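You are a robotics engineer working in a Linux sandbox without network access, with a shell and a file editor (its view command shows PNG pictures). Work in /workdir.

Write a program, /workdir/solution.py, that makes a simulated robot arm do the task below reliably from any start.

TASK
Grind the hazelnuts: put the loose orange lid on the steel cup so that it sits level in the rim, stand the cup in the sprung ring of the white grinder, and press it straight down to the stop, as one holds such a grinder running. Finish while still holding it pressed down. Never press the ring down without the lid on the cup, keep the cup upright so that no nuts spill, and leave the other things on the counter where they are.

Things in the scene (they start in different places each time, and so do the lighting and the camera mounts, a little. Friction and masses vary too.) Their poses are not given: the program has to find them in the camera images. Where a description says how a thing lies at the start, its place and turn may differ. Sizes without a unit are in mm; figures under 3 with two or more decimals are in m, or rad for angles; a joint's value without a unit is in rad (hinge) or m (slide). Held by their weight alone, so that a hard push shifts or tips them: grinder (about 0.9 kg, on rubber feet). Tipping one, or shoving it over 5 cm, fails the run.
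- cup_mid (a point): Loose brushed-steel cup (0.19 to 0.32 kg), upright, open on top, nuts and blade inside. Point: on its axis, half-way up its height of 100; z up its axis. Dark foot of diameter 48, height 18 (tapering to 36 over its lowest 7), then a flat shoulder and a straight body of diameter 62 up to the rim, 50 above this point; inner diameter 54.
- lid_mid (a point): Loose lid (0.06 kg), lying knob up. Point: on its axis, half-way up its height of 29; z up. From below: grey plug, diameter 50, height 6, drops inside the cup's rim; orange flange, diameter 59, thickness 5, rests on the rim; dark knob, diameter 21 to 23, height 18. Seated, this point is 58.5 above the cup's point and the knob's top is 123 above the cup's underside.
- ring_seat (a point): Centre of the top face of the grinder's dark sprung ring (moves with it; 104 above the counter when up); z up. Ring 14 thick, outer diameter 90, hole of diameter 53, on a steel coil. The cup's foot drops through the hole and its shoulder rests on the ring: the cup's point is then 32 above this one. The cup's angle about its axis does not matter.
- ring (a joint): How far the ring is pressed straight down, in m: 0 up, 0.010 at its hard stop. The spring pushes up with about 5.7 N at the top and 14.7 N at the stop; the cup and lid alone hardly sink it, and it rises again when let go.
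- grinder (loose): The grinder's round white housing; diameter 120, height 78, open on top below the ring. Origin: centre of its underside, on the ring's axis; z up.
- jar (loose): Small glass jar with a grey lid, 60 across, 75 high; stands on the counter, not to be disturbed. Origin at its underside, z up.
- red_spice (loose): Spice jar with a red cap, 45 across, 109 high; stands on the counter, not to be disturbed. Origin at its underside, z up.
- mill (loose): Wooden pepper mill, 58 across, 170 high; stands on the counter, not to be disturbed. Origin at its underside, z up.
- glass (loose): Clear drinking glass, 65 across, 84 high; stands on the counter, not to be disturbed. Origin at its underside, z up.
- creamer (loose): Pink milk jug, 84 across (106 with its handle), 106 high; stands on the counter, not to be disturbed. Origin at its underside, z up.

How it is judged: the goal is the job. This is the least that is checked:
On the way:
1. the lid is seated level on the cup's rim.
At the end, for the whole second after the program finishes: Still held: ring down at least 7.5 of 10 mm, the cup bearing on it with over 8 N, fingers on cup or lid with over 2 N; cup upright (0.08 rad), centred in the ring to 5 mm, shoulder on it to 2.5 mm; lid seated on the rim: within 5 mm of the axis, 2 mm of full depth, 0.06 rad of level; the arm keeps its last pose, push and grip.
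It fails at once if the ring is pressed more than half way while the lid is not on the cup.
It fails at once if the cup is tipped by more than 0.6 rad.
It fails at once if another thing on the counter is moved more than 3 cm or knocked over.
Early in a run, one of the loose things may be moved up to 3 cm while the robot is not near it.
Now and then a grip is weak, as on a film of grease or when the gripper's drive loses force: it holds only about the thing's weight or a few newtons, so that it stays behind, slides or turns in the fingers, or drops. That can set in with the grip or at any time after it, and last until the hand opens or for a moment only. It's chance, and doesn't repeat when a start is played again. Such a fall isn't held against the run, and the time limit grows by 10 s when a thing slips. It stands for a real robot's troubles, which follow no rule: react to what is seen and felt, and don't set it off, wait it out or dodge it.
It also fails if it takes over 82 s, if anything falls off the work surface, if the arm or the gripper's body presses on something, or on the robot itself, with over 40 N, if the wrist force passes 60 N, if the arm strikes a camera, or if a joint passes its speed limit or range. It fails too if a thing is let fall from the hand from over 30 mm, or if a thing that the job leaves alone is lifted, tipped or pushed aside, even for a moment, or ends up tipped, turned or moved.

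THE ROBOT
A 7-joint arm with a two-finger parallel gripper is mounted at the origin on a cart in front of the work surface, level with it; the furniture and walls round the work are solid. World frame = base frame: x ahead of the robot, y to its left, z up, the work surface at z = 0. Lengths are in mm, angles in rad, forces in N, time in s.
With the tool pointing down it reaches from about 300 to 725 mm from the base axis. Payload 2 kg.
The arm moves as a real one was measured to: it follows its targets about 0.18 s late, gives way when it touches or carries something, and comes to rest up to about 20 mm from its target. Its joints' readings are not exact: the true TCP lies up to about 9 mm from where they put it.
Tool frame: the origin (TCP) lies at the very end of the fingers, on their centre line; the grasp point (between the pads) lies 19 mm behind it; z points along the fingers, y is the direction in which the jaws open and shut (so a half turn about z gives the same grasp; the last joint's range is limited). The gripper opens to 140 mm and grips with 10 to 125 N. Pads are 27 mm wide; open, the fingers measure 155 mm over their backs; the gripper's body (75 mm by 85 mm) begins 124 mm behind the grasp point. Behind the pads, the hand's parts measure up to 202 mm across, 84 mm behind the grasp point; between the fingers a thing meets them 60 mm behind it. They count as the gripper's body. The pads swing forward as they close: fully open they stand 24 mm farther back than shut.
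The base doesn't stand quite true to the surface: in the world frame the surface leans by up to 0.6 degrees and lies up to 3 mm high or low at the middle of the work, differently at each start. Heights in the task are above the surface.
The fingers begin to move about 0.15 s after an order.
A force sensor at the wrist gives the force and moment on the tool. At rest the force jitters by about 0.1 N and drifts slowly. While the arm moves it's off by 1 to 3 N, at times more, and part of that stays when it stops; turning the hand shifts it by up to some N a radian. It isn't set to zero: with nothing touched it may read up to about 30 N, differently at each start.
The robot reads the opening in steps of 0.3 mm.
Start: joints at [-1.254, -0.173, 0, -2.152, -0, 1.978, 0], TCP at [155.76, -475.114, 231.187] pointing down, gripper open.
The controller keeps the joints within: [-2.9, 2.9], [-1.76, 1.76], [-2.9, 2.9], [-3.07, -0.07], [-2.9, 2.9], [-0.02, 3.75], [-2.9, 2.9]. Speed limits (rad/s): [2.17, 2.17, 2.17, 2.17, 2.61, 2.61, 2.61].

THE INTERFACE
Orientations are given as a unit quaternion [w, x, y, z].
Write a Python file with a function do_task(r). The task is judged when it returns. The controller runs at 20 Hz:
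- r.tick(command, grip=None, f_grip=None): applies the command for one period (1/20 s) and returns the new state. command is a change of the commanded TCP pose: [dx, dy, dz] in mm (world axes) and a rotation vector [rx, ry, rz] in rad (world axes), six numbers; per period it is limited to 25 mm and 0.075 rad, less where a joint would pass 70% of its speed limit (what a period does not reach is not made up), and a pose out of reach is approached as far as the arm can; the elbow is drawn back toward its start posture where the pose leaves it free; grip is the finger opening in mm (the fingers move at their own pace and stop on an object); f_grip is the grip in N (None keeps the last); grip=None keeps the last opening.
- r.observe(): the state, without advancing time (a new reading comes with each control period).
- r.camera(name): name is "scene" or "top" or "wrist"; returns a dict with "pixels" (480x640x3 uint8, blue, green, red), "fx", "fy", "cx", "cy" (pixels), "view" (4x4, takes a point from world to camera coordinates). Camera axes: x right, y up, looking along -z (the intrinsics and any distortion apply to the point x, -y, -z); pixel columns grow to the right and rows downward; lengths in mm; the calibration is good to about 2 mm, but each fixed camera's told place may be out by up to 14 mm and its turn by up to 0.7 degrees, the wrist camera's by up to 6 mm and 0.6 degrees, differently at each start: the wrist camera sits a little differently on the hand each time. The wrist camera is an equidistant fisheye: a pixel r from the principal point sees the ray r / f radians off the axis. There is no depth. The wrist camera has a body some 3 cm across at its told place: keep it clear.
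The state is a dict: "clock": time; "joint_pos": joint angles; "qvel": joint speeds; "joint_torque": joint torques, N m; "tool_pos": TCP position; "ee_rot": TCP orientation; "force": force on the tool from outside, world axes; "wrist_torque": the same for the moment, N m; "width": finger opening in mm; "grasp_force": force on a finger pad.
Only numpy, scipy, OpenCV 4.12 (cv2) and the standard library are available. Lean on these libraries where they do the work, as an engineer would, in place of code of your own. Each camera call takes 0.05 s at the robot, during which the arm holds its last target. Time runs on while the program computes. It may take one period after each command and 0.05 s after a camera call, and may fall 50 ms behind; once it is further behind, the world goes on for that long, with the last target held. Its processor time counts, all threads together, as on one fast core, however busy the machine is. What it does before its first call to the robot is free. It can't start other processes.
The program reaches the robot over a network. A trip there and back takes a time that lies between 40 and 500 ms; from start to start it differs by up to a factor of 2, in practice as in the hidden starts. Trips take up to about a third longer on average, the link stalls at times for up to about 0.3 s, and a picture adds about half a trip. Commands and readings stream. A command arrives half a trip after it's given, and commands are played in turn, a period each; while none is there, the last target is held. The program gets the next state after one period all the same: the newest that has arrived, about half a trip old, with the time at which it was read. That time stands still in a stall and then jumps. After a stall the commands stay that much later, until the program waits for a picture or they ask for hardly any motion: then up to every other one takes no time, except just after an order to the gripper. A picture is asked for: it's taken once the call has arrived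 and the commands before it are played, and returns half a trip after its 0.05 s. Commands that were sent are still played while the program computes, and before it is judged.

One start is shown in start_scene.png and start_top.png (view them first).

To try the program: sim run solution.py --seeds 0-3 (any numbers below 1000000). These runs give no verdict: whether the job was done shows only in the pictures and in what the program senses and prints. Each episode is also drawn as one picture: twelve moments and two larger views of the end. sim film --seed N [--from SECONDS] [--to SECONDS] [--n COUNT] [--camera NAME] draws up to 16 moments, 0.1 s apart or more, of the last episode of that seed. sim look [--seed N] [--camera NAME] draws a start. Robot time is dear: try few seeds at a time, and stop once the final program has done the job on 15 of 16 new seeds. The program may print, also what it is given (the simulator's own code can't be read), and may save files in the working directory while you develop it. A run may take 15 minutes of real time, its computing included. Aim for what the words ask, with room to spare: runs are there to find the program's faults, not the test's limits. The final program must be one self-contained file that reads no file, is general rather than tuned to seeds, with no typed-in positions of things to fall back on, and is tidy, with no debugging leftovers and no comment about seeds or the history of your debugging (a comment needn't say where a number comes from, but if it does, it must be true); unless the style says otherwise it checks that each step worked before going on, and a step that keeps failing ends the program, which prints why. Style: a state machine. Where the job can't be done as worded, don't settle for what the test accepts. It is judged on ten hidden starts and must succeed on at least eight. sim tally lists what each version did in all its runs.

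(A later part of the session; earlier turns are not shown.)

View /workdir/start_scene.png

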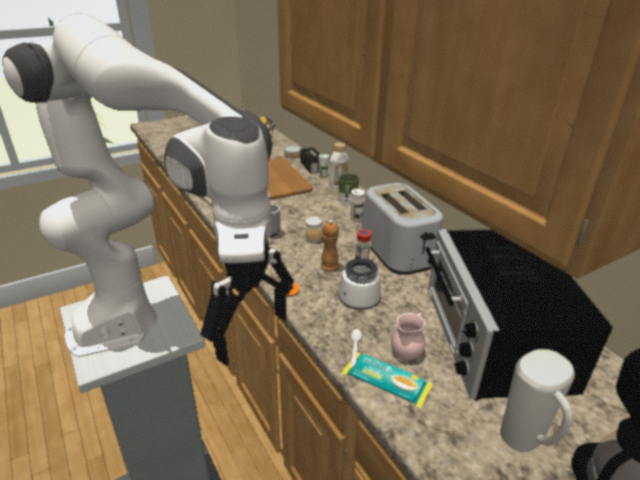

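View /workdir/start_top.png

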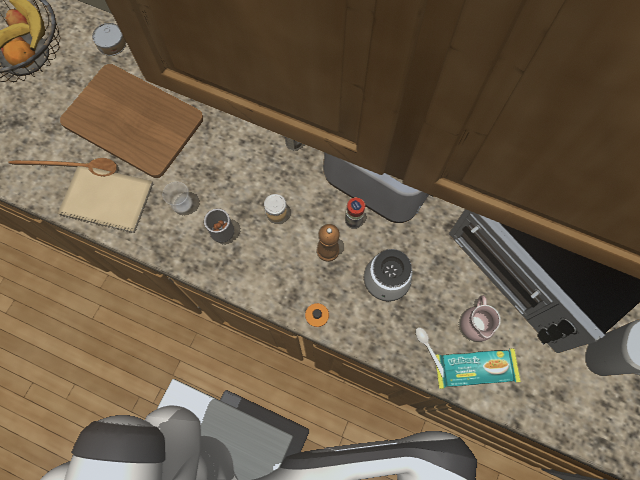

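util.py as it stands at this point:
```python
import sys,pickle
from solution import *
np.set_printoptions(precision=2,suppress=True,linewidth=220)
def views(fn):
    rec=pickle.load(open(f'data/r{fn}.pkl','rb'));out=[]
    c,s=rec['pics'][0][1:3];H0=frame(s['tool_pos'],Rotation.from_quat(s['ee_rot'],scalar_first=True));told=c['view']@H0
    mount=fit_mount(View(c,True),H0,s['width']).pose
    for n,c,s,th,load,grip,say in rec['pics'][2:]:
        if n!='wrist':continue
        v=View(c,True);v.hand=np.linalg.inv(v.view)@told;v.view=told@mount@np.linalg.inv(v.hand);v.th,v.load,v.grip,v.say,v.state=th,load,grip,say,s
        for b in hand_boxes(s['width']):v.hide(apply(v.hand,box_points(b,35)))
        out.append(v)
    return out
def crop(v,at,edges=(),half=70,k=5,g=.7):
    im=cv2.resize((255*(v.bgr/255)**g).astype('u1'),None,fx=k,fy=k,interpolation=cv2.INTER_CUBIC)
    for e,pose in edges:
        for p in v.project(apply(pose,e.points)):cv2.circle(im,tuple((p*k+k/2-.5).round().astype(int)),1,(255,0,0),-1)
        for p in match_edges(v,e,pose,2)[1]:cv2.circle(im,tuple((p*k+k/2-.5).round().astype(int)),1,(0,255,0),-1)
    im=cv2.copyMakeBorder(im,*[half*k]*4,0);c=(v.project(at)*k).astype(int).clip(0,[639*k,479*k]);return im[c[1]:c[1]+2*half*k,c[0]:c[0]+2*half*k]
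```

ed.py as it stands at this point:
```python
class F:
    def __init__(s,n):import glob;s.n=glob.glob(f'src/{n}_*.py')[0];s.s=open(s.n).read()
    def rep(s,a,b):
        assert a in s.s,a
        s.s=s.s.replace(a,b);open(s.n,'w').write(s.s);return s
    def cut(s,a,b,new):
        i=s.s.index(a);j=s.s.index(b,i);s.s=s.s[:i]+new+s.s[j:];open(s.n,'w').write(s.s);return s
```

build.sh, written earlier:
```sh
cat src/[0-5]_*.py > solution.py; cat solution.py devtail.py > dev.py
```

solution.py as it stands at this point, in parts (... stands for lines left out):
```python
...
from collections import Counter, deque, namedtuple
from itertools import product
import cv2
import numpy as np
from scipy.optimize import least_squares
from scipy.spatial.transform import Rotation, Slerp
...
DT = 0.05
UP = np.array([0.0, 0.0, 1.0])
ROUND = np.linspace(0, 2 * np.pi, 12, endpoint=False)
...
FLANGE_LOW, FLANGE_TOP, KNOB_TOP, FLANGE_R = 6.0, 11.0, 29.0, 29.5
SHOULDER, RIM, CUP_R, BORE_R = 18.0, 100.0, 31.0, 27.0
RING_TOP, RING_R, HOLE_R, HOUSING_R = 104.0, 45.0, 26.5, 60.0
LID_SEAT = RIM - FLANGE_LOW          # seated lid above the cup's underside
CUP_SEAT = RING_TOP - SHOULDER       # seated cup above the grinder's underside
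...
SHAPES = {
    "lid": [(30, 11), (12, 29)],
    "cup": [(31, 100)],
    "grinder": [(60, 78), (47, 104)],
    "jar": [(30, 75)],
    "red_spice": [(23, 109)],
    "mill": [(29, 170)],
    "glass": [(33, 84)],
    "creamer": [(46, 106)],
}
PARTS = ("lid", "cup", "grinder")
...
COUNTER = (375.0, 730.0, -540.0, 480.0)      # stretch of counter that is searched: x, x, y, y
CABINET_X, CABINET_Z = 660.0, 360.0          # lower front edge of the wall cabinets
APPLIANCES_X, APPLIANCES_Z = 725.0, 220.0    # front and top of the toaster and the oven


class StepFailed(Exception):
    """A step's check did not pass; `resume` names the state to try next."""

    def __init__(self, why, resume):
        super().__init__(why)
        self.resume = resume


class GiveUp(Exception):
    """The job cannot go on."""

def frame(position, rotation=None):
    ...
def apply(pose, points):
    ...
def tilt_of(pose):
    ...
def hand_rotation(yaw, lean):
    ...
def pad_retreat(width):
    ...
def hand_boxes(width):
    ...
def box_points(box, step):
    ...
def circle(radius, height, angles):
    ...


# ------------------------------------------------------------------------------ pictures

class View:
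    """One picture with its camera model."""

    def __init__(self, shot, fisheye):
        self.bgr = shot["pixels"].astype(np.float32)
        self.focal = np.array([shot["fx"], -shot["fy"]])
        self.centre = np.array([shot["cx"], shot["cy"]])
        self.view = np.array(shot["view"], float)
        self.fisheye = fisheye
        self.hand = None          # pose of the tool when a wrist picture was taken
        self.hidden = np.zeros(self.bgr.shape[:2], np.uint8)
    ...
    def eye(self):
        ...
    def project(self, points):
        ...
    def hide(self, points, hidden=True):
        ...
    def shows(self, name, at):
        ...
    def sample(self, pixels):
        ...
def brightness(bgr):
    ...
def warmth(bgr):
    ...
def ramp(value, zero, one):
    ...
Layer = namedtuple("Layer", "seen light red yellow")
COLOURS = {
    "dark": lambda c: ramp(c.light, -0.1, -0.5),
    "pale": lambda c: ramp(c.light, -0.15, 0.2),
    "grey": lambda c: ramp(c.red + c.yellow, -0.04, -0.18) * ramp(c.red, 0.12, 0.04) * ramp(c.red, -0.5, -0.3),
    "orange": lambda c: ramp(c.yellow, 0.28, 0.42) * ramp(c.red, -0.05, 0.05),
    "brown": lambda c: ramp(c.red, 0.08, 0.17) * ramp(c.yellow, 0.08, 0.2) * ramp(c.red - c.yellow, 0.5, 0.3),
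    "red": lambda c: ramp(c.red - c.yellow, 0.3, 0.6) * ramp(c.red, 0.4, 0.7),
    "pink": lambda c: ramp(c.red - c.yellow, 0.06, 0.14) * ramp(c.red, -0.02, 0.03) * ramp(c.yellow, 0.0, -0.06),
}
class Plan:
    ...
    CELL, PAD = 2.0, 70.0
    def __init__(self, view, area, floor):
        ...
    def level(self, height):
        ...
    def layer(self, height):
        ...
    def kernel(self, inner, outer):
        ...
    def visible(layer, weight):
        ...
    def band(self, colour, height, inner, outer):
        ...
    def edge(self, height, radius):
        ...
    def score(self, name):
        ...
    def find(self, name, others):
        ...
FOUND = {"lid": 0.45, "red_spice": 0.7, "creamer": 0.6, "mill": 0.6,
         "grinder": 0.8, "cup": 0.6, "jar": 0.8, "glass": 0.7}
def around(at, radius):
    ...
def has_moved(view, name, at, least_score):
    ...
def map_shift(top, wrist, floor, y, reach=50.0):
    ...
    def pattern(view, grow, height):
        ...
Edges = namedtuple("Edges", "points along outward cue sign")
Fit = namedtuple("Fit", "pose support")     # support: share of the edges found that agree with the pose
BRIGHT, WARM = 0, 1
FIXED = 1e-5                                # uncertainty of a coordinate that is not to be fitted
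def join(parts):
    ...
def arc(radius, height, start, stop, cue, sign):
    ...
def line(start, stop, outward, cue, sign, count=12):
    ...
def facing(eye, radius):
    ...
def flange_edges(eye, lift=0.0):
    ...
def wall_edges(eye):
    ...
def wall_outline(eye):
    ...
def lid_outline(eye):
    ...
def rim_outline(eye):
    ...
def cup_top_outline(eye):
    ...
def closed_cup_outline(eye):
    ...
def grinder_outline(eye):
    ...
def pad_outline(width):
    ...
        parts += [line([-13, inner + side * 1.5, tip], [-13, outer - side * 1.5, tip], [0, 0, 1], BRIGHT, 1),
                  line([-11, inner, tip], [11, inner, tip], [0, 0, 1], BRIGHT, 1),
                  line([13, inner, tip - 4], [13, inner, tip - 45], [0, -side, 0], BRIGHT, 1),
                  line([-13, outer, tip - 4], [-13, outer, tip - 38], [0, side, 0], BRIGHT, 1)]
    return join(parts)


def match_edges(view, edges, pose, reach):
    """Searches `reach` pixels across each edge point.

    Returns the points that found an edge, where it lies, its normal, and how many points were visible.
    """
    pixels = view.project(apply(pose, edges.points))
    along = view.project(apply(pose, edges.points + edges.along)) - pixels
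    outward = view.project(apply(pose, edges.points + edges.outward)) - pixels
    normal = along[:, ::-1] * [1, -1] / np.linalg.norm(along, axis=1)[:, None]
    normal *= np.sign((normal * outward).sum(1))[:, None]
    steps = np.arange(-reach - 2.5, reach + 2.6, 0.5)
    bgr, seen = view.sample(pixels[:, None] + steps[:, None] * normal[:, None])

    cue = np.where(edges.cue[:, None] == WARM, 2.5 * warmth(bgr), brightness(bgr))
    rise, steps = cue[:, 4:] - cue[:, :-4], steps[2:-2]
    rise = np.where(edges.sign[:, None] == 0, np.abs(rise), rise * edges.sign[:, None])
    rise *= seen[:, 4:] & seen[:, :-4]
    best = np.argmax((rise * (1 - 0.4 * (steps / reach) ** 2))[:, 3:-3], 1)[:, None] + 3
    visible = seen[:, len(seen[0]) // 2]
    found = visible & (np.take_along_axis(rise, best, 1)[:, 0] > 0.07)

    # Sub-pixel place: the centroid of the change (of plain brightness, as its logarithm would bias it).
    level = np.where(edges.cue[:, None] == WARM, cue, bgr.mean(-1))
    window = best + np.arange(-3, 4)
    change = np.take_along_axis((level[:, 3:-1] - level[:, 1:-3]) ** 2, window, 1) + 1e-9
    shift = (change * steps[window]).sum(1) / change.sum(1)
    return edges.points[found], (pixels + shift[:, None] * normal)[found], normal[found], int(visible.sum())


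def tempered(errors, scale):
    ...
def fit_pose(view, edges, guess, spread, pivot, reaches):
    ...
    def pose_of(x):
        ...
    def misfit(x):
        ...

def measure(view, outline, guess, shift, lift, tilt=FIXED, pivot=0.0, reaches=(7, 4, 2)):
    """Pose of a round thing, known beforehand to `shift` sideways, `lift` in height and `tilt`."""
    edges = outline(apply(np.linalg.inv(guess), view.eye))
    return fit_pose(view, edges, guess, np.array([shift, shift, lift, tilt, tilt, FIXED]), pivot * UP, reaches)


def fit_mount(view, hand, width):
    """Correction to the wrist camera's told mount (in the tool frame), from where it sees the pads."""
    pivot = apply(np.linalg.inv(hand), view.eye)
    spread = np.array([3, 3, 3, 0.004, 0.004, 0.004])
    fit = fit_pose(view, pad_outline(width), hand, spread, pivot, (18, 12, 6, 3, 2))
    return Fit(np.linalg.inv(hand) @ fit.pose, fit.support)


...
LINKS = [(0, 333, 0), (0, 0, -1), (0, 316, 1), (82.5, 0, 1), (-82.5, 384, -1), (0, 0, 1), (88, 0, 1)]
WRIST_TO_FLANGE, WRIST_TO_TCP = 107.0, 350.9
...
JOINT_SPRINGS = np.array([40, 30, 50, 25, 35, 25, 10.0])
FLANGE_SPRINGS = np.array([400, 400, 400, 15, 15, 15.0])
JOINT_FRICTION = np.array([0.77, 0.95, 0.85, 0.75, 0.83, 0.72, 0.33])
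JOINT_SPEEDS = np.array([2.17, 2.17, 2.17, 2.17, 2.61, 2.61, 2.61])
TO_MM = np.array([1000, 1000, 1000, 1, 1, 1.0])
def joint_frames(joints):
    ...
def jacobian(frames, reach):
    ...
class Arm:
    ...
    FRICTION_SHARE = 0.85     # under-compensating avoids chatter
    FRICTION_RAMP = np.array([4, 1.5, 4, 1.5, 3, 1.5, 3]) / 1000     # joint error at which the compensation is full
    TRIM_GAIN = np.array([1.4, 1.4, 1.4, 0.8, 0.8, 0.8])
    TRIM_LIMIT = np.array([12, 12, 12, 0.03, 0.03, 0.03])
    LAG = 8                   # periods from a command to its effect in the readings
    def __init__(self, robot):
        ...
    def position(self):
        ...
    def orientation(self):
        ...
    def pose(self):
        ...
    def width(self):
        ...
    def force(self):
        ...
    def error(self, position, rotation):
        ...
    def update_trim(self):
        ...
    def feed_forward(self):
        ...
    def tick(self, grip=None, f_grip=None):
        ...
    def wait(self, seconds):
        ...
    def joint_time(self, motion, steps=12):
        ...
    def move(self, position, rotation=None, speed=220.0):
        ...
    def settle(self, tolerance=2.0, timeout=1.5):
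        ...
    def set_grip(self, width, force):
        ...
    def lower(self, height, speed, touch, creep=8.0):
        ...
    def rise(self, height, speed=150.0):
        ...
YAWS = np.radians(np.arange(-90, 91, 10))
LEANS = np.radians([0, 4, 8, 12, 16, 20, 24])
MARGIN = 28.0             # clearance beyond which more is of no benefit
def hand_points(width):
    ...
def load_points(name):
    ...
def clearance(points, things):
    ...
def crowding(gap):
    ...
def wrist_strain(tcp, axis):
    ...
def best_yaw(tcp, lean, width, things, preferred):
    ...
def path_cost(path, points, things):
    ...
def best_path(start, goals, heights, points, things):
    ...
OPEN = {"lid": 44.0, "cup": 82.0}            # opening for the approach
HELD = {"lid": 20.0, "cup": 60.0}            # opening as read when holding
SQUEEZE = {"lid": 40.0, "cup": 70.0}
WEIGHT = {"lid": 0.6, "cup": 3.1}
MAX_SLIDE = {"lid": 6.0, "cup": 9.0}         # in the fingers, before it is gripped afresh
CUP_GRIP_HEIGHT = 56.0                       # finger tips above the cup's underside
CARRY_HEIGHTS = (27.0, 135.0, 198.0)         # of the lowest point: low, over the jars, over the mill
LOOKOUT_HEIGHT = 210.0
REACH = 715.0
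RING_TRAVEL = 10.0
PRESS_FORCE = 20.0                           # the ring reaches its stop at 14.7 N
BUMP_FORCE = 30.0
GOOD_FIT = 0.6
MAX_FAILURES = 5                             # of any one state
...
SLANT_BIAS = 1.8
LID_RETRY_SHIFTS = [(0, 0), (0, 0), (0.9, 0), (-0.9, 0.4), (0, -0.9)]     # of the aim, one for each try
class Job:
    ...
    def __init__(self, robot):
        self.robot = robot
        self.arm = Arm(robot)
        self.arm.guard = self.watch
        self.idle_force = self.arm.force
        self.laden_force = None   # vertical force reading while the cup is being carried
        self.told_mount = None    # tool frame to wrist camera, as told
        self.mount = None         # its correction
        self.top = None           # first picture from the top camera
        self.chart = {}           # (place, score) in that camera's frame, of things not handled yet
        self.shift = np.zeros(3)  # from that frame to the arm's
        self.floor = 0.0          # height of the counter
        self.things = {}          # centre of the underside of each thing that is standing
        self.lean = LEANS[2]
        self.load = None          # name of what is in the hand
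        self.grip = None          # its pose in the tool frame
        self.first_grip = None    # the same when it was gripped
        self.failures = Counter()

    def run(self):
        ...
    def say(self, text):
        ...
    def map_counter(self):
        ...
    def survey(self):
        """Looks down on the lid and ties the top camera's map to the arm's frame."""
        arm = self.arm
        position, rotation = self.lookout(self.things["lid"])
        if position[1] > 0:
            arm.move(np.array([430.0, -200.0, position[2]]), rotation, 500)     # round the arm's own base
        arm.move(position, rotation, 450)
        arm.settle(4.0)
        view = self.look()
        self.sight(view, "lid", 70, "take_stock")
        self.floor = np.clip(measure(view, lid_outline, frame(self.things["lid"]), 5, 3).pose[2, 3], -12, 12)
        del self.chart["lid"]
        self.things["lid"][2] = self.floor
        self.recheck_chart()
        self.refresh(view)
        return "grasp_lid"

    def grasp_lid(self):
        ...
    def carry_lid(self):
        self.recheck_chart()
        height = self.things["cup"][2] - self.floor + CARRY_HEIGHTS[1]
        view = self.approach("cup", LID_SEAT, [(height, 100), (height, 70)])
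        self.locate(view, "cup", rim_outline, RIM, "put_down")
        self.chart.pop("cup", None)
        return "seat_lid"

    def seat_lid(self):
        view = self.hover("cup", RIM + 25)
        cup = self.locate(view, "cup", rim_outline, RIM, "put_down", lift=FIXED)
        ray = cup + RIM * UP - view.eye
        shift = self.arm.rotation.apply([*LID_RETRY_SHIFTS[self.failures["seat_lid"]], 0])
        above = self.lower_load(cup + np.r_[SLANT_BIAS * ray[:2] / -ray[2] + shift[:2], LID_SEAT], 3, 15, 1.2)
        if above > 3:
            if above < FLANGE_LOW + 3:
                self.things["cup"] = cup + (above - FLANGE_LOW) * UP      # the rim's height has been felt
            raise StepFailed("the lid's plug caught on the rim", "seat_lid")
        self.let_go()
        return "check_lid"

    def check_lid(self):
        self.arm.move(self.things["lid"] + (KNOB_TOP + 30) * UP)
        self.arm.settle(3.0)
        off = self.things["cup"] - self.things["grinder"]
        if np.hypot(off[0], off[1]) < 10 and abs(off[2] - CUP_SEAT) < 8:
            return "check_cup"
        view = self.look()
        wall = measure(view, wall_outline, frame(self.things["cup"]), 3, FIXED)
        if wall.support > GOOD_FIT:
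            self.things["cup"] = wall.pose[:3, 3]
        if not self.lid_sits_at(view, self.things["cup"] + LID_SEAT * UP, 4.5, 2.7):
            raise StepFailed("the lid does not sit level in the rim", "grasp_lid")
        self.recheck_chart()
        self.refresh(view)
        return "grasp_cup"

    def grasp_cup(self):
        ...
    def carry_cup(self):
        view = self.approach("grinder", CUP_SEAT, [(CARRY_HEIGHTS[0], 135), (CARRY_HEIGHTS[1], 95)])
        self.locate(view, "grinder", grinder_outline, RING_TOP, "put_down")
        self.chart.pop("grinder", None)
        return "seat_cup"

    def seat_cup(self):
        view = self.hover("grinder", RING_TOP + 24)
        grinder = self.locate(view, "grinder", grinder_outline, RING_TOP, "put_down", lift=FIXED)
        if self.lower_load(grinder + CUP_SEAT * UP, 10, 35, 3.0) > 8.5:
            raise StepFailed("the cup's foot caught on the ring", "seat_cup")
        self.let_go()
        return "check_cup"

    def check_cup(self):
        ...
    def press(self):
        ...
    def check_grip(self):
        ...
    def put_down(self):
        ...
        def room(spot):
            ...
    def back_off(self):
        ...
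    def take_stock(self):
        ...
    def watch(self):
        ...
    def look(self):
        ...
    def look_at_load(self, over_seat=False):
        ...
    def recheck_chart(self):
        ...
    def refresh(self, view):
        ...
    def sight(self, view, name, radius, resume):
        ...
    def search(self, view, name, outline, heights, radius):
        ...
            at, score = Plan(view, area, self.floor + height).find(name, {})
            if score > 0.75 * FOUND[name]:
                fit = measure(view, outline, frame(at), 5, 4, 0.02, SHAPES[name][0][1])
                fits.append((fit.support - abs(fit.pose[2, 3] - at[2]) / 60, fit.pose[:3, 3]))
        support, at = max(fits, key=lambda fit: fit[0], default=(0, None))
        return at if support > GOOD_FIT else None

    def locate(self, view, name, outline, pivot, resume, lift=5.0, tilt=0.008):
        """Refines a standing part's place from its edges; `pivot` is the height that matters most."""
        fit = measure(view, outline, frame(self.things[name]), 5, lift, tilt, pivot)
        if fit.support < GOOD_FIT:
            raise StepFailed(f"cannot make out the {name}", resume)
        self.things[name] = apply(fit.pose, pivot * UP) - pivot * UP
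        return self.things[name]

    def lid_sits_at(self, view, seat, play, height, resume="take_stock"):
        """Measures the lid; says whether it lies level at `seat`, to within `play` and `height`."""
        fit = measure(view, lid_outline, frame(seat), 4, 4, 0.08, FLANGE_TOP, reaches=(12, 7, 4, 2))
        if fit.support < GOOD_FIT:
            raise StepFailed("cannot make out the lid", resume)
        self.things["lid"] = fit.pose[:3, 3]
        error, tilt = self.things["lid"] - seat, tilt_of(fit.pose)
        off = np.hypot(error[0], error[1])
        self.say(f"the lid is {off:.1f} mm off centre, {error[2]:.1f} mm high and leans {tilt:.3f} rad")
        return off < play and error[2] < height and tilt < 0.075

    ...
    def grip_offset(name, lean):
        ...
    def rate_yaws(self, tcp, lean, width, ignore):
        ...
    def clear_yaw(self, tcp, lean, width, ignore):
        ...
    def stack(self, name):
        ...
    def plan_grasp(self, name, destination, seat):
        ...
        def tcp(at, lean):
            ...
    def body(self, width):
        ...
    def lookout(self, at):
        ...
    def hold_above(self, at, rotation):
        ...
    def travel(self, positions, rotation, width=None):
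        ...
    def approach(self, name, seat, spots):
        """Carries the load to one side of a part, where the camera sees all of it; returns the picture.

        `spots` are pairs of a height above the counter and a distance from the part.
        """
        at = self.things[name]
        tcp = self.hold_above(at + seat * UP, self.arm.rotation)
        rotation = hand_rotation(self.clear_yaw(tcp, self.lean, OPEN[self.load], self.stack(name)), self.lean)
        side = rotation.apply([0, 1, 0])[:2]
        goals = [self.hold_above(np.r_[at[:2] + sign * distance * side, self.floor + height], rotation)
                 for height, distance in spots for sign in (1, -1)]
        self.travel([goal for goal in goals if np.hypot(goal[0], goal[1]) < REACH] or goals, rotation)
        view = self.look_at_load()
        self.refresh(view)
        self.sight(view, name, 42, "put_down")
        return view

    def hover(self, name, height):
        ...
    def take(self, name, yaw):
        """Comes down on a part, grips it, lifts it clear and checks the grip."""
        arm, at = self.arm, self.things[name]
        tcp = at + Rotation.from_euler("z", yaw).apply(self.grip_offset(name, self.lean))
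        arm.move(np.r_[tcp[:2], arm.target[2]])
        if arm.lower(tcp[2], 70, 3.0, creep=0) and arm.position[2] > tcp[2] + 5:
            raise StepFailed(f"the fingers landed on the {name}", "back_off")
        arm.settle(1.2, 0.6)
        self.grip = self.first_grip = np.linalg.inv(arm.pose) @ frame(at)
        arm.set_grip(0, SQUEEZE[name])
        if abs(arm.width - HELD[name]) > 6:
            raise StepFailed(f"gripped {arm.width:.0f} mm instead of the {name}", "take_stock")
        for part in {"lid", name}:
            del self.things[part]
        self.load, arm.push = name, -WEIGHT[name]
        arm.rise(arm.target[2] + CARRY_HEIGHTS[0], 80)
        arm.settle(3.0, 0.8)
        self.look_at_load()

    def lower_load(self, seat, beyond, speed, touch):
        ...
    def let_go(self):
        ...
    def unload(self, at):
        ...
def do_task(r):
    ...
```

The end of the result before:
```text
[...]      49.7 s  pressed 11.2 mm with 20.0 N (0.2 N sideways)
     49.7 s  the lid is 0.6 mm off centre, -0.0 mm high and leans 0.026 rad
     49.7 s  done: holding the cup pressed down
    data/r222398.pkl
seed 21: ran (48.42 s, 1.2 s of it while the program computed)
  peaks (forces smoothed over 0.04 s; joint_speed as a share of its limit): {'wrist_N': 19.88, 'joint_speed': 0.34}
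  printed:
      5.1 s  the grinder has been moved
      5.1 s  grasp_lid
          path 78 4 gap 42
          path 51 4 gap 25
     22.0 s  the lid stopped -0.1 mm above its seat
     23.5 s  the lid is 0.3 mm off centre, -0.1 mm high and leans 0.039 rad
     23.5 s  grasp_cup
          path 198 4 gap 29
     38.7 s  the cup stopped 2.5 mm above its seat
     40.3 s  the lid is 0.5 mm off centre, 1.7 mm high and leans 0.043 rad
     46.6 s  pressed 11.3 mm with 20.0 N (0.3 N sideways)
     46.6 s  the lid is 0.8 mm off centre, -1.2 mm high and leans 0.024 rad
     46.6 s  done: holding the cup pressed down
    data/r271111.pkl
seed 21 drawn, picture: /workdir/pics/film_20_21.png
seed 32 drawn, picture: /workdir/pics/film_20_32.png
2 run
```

```bash
cd /workdir; cat > b10.py <<'E'
from util import *
V=views(229962);ims=[]
for v in V:
    if v.load=='cup' and 45<v.state['clock']<63 and v.say[1]=='carry_cup':
        v.hide(apply(v.hand@v.grip,load_points('cup')));at,sc=Plan(v,around(v.th['grinder'],42),v.th['grinder'][2]).find('grinder',{})
        f=measure(v,grinder_outline,frame(at),5,5,.008,104);print(v.th['grinder'],at,sc,f.pose[:3,3],f.support)
        ims+=[crop(v,at+60*UP,[(grinder_outline(v.eye-at),p)],130,3,.6) for p in(frame(at),f.pose)]
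cv2.imwrite('o.png',np.hstack(ims[:2]))
E
python3 b10.py
```

View /workdir/o.png

```text
[565.   -24.     8.03] [561.   -28.     8.03] 0.9625599384307861 [567.51 -22.23   5.33] 0.49586776859504134
[565.   -24.     8.03] [561.   -28.     8.03] 0.9536309242248535 [567.58 -22.08   5.91] 0.4566929133858268
```

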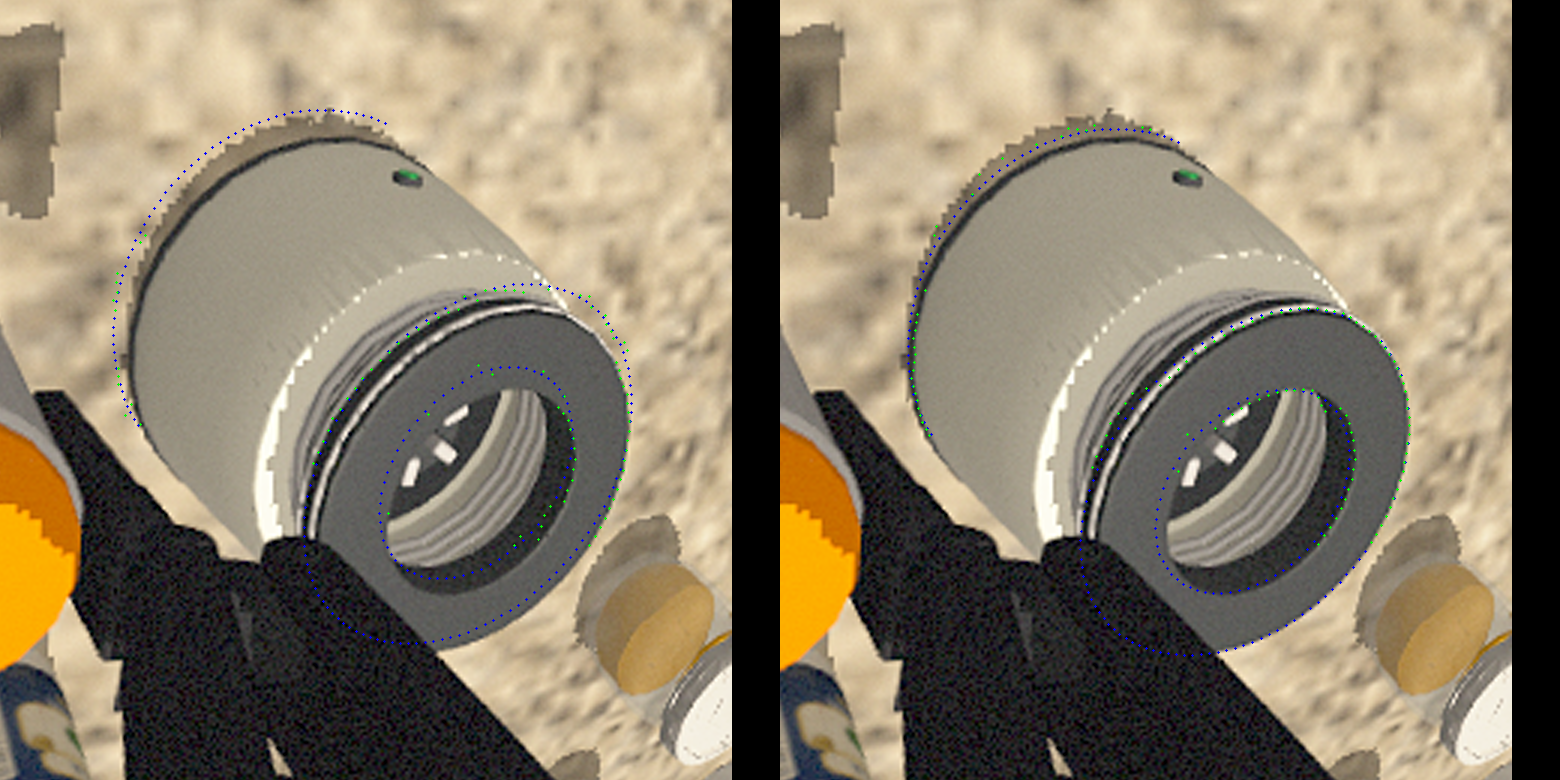

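```bash
cd /workdir; python3 - <<'E'
from ed import F
F(2).rep("def fit_mount(",'''def measure_standing(view, outline, at, tilt, pivot):
    """Like `measure`, for a rough place whose depth along the line of sight is in doubt."""
    ray = at + pivot * UP - view.eye
    best = Fit(frame(at), 0.0)
    for lift in (0, -6, 6, -12, 12):
        fit = measure(view, outline, frame(at + lift * ray / ray[2]), 5, 5, tilt, pivot, (9, 5, 3, 2))
        best = fit if fit.support > best.support else best
        if best.support > 0.85:
            break
    return best


def fit_mount(''')
F(3).rep("readings\n\n\n    def __init__","readings\n\n    def __init__")
j=F(5)
j.cut("    def locate(","    def lid_sits_at",'''    def locate(self, view, name, outline, pivot, resume, tilt=0.008):
        """Refines a standing part's place from its edges; `pivot` is the height that matters most."""
        fit = measure_standing(view, outline, self.things[name], tilt, pivot)
        if fit.support < GOOD_FIT:
            raise StepFailed(f"cannot make out the {name}", resume)
        self.things[name] = apply(fit.pose, pivot * UP) - pivot * UP
        if abs(self.things[name][2] - self.floor) < 15:
            self.floor = self.things[name][2]

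    def line_up(self, view, name, outline, pivot):
        """Corrects a part's place sideways, from what the load above it leaves in sight."""
        fit = measure(view, outline, frame(self.things[name]), 3, FIXED, 0.008, pivot)
        if fit.support > GOOD_FIT:
            self.things[name] = apply(fit.pose, pivot * UP) - pivot * UP
        return self.things[name]

''')
j.rep('self.locate(view, "cup", rim_outline, RIM, "put_down", lift=FIXED)','self.line_up(view, "cup", rim_outline, RIM)').rep('self.locate(view, "grinder", grinder_outline, RING_TOP, "put_down", lift=FIXED)','self.line_up(view, "grinder", grinder_outline, RING_TOP)')
j.rep('rim_outline, RIM, "put_down")','rim_outline, RIM, "carry_lid")').rep('grinder_outline, RING_TOP, "put_down")','grinder_outline, RING_TOP, "carry_cup")').rep('self.sight(view, name, 42, "put_down")','self.sight(view, name, 42, f"carry_{self.load}")')
j.cut("        self.travel([goal for goal","        view = self.look_at_load()",'''        goals = [goal for goal in goals if np.hypot(goal[0], goal[1]) < REACH] or goals
        fresh = [goal for goal in goals if all(np.linalg.norm(goal - spot) > 20 for spot in self.viewpoints)]
        self.travel(fresh or goals, rotation)
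''')
j.rep('''        self.refresh(view)
        self.sight(view, name''','''        self.viewpoints.append(self.arm.target)
        self.refresh(view)
        self.sight(view, name''')
j.rep("        self.failures = Counter()","        self.viewpoints = []      # from where the load's seat has been looked at during this grip\n        self.failures = Counter()").rep("        self.load, arm.push = name, -WEIGHT[name]\n","        self.load, self.viewpoints, arm.push = name, [], -WEIGHT[name]\n")
E
sh build.sh; cat > b11.py <<'E'
from util import *
import glob,solution as S
S_=[];g=np.random.default_rng(0)
for f in sorted(glob.glob('data/r*.pkl')):
    V=views(f[6:-4]);fl=[]
    for i,v in enumerate(V[:-1]):
        n=V[i+1]
        for load,name,o,piv in(('lid','cup',rim_outline,100),('cup','grinder',grinder_outline,104)):
            if v.load==load and name in v.th and n.load==load and 60<np.hypot(*(v.th[name]-v.hand[:3,3])[:2])<150 and np.hypot(*(n.th[name]-n.hand[:3,3])[:2])<30:
                v.hide(apply(v.hand@v.grip,load_points(load)));S_.append((f,name,v,o,piv,n.th[name]))
    v=V[0];a=Plan(v,around(v.th['lid'],70),0).find('lid',{})[0];b=V[1];c=Plan(b,around(b.th['lid'],20),2).find('lid',{})[0]
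    print(f,'floor far %.1f near %.1f'%(measure(v,lid_outline,frame(a),5,3).pose[2,3],measure_standing(b,lid_outline,c,.02,11).pose[2,3]),[(n,round(t[2],1)) for ff,n,_,_,_,t in S_ if ff==f])
v=[v for v in views(229962) if v.load=='cup' and 45<v.state['clock']<48][0];v.hide(apply(v.hand@v.grip,load_points('cup')));S_.append(('17','grinder',v,grinder_outline,104,np.array([565,-24,2.])))
for f,name,v,o,piv,at in S_:
    R_=[]
    for dz in(-9,-4,0,4,9):
        a,sc=Plan(v,around(at,42),at[2]+dz).find(name,{});r=measure_standing(v,o,a,.008,piv);R_.append([*(apply(r.pose,piv*UP)-piv*UP-at),r.support,sc])
    R_=np.array(R_);print(f,name,'spread',np.ptp(R_[:,:3],axis=0),'mean',R_[:,:3].mean(0),'min support %.2f score %.2f'%(R_[:,3].min(),R_[:,4].min()))
E
OMP_NUM_THREADS=1 python3 b11.py
```

```text
data/r222398.pkl floor far 5.0 near 6.5 [('cup', np.float64(4.7)), ('grinder', np.float64(1.7))]
data/r223148.pkl floor far 4.4 near 3.7 [('cup', np.float64(2.8)), ('grinder', np.float64(1.4))]
data/r229962.pkl floor far 8.0 near 7.0 [('cup', np.float64(3.5))]
data/r230256.pkl floor far 2.4 near 3.2 [('cup', np.float64(2.6)), ('grinder', np.float64(1.1))]
data/r230979.pkl floor far 6.6 near 5.2 [('cup', np.float64(2.1)), ('grinder', np.float64(0.9))]
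data/r234772.pkl floor far 4.8 near 5.0 [('cup', np.float64(2.2)), ('grinder', np.float64(0.3))]
data/r242390.pkl floor far 3.8 near 3.8 [('cup', np.float64(3.3)), ('grinder', np.float64(2.9))]
data/r244996.pkl floor far 3.5 near 3.6 [('cup', np.float64(4.3)), ('grinder', np.float64(4.2))]
data/r248493.pkl floor far 4.9 near 4.2 [('cup', np.float64(7.3))]
data/r255615.pkl floor far 3.9 near 2.4 [('cup', np.float64(0.9)), ('grinder', np.float64(-0.9))]
data/r257093.pkl floor far 2.2 near 2.7 [('cup', np.float64(2.1)), ('grinder', np.float64(-2.2))]
data/r271111.pkl floor far 6.3 near 5.8 [('cup', np.float64(5.9)), ('grinder', np.float64(4.6))]
data/r287163.pkl floor far 6.8 near 6.4 [('cup', np.float64(6.1)), ('grinder', np.float64(4.9))]
data/r222398.pkl cup spread [0.3  0.18 0.56] mean [ 0.01  0.02 -0.04] min support 0.96 score 0.67
data/r222398.pkl grinder spread [0.6  0.72 0.71] mean [-0.11 -0.13  0.11] min support 0.88 score 1.06
data/r223148.pkl cup spread [0.18 0.04 0.38] mean [-0.09  0.    0.25] min support 0.96 score 0.70
data/r223148.pkl grinder spread [ 8.51  9.88 21.93] mean [ 1.67  2.   -4.33] min support 0.64 score 1.02
data/r229962.pkl cup spread [0.06 0.09 0.26] mean [ 0.04 -0.06 -0.16] min support 0.98 score 0.64
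data/r230256.pkl cup spread [0.17 0.05 0.32] mean [-0.05  0.06  0.06] min support 0.97 score 0.76
data/r230256.pkl grinder spread [0.11 0.1  0.19] mean [-0.07  0.02  0.07] min support 0.92 score 0.83
data/r230979.pkl cup spread [0.3  0.59 0.49] mean [-0.38 -0.59  0.62] min support 1.00 score 0.75
data/r230979.pkl grinder spread [0.03 0.02 0.03] mean [ 0.08  0.01 -0.12] min support 0.85 score 0.82
data/r234772.pkl cup spread [0.1  0.12 0.36] mean [0.05 0.13 0.17] min support 0.99 score 0.89
data/r234772.pkl grinder spread [0.02 0.05 0.09] mean [ 0.09 -0.04 -0.15] min support 0.93 score 1.04
data/r242390.pkl cup spread [0.06 0.1  0.22] mean [-0.53  0.21  0.53] min support 0.99 score 0.93
data/r242390.pkl grinder spread [0.09 0.16 0.22] mean [ 0.12  0.14 -0.27] min support 0.91 score 1.02
data/r244996.pkl cup spread [0.25 0.11 0.36] mean [-0.38 -0.17  0.64] min support 0.99 score 0.78
data/r244996.pkl grinder spread [ 1.72  2.58 13.31] mean [ 0.4  -0.57 -2.74] min support 0.59 score 1.03
data/r248493.pkl cup spread [0.06 0.05 0.19] mean [ 0.24 -0.02 -0.06] min support 0.99 score 0.67
data/r255615.pkl cup spread [0.16 0.09 0.27] mean [-0.1   0.17  0.38] min support 1.00 score 0.90
data/r255615.pkl grinder spread [0.09 0.1  0.16] mean [ 0.07  0.1  -0.12] min support 0.92 score 0.98
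data/r257093.pkl cup spread [0.15 0.06 0.28] mean [ 0.08  0.04 -0.26] min support 0.97 score 0.57
data/r257093.pkl grinder spread [ 6.42 12.56 22.8 ] mean [ 1.4   2.67 -4.78] min support 0.65 score 1.05
data/r271111.pkl cup spread [0.11 0.1  0.33] mean [-0.02  0.01  0.02] min support 1.00 score 0.93
data/r271111.pkl grinder spread [0.13 0.1  0.34] mean [ 0.1   0.08 -0.18] min support 0.94 score 0.97
data/r287163.pkl cup spread [0.08 0.06 0.24] mean [-0.11  0.13  0.5 ] min support 0.98 score 0.72
data/r287163.pkl grinder spread [0.03 0.04 0.05] mean [ 0.01 -0.01  0.01] min support 0.90 score 1.07
17 grinder spread [16.71  8.39 23.23] mean [-28.1  -40.91  -8.86] min support 0.31 score 0.16
```

```bash
cd /workdir; python3 - <<'E'
from ed import F
f=F(2)
f.cut("def match_edges(","    steps = np.arange",'''def edge_normals(view, edges, pose):
    """Pixels of the edge points, and the outward unit normals there."""
    pixels = view.project(apply(pose, edges.points))
    along = view.project(apply(pose, edges.points + edges.along)) - pixels
    outward = view.project(apply(pose, edges.points + edges.outward)) - pixels
    normal = along[:, ::-1] * [1, -1] / np.linalg.norm(along, axis=1)[:, None]
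    return pixels, normal * np.sign((normal * outward).sum(1))[:, None]


def cues(edges, bgr):
    return np.where(edges.cue[:, None] == WARM, 2.5 * warmth(bgr), brightness(bgr))


def signed(edges, rise):
    return np.where(edges.sign[:, None] == 0, np.abs(rise), rise * edges.sign[:, None])


def match_edges(view, edges, pose, reach):
    """Searches `reach` pixels across each edge point.

    Returns the points that found an edge, where it lies, its normal, and how many points were visible.
    """
    pixels, normal = edge_normals(view, edges, pose)
''')
f.cut("    cue = np.where(edges.cue","    best = np.argmax",'''    cue, steps = cues(edges, bgr), steps[2:-2]
    rise = signed(edges, cue[:, 4:] - cue[:, :-4]) * (seen[:, 4:] & seen[:, :-4])
''')
f.cut("def measure_standing","def fit_mount",'''def measure_standing(view, outline, at, tilt, pivot):
    """Like `measure` for a rough place: first tries a grid of shifts, sideways and along the line of sight."""
    edges, ray = outline(view.eye - at), at + pivot * UP - view.eye
    grid = box_points((-9, 9, -9, 9, -4, 4), 1.5)
    shifts = grid * [1, 1, 0] + 2.5 * grid[:, 2:] * ray / ray[2]
    pixels = view.project(edges.points[:, None] + at + shifts)
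    across = 1.6 * edge_normals(view, edges, frame(at))[1][:, None]
    (inner, seen), (outer, _) = view.sample(pixels - across), view.sample(pixels + across)
    rise = np.clip(signed(edges, cues(edges, outer) - cues(edges, inner)), -0.1, 0.3)
    best = np.argmax((rise * seen).sum(0) / (seen.sum(0) + 20))
    return measure(view, outline, frame(at + shifts[best]), 4, 5, tilt, pivot, (4, 3, 2))


''')
E
sh build.sh; sed -i "s/45<v.state\['clock'\]<48\]\[0\]/46<v.state['clock']<48][0]/" b11.py; time OMP_NUM_THREADS=1 python3 b11.py | grep -v "floor"
```

```text
data/r222398.pkl cup spread [0.13 0.07 0.24] mean [ 0.03  0.02 -0.06] min support 0.97 score 0.67
data/r222398.pkl grinder spread [0.05 0.05 0.08] mean [ 0.01  0.02 -0.03] min support 0.91 score 1.06
data/r223148.pkl cup spread [0.04 0.02 0.04] mean [-0.09  0.01  0.26] min support 0.96 score 0.70
data/r223148.pkl grinder spread [0.03 0.04 0.05] mean [ 0.    0.07 -0.  ] min support 0.91 score 1.02
data/r229962.pkl cup spread [0.02 0.03 0.05] mean [ 0.05 -0.05 -0.16] min support 0.97 score 0.64
data/r230256.pkl cup spread [0.08 0.03 0.15] mean [-0.07  0.05  0.08] min support 0.96 score 0.76
data/r230256.pkl grinder spread [0.03 0.04 0.05] mean [-0.04  0.04  0.03] min support 0.92 score 0.83
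data/r230979.pkl cup spread [0.06 0.1  0.1 ] mean [-0.43 -0.69  0.69] min support 1.00 score 0.75
data/r230979.pkl grinder spread [0.03 0.02 0.02] mean [ 0.08  0.02 -0.12] min support 0.86 score 0.82
data/r234772.pkl cup spread [0.02 0.02 0.06] mean [0.06 0.12 0.13] min support 0.99 score 0.89
data/r234772.pkl grinder spread [0.02 0.05 0.05] mean [ 0.09 -0.04 -0.14] min support 0.93 score 1.04
data/r242390.pkl cup spread [0.05 0.05 0.14] mean [-0.54  0.22  0.55] min support 0.99 score 0.93
data/r242390.pkl grinder spread [0.07 0.09 0.15] mean [ 0.15  0.21 -0.37] min support 0.93 score 1.02
data/r244996.pkl cup spread [0.08 0.03 0.1 ] mean [-0.36 -0.16  0.62] min support 1.00 score 0.78
data/r244996.pkl grinder spread [ 4.16  6.36 11.3 ] mean [ 0.89 -1.33 -2.34] min support 0.58 score 1.03
data/r248493.pkl cup spread [0.02 0.02 0.06] mean [ 0.24 -0.01 -0.05] min support 0.99 score 0.67
data/r255615.pkl cup spread [0.06 0.03 0.1 ] mean [-0.09  0.17  0.37] min support 1.00 score 0.90
data/r255615.pkl grinder spread [0.04 0.05 0.04] mean [ 0.11  0.13 -0.16] min support 0.92 score 0.98
data/r257093.pkl cup spread [0.06 0.02 0.11] mean [ 0.08  0.03 -0.26] min support 0.97 score 0.57
data/r257093.pkl grinder spread [ 7.69 11.3  22.18] mean [ 1.7   2.55 -4.81] min support 0.63 score 1.05
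data/r271111.pkl cup spread [0.02 0.02 0.07] mean [-0.01  0.01  0.  ] min support 1.00 score 0.93
data/r271111.pkl grinder spread [0.02 0.02 0.04] mean [ 0.15  0.11 -0.31] min support 0.94 score 0.97
data/r287163.pkl cup spread [0.01 0.01 0.04] mean [-0.11  0.13  0.48] min support 0.98 score 0.72
data/r287163.pkl grinder spread [0.03 0.05 0.06] mean [ 0.01 -0.    0.02] min support 0.90 score 1.07
17 grinder spread [0.05 0.06 0.03] mean [ 5.84  3.04 -0.75] min support 0.91 score 0.95

real	0m17.082s
user	0m16.681s
sys	0m0.323s
```

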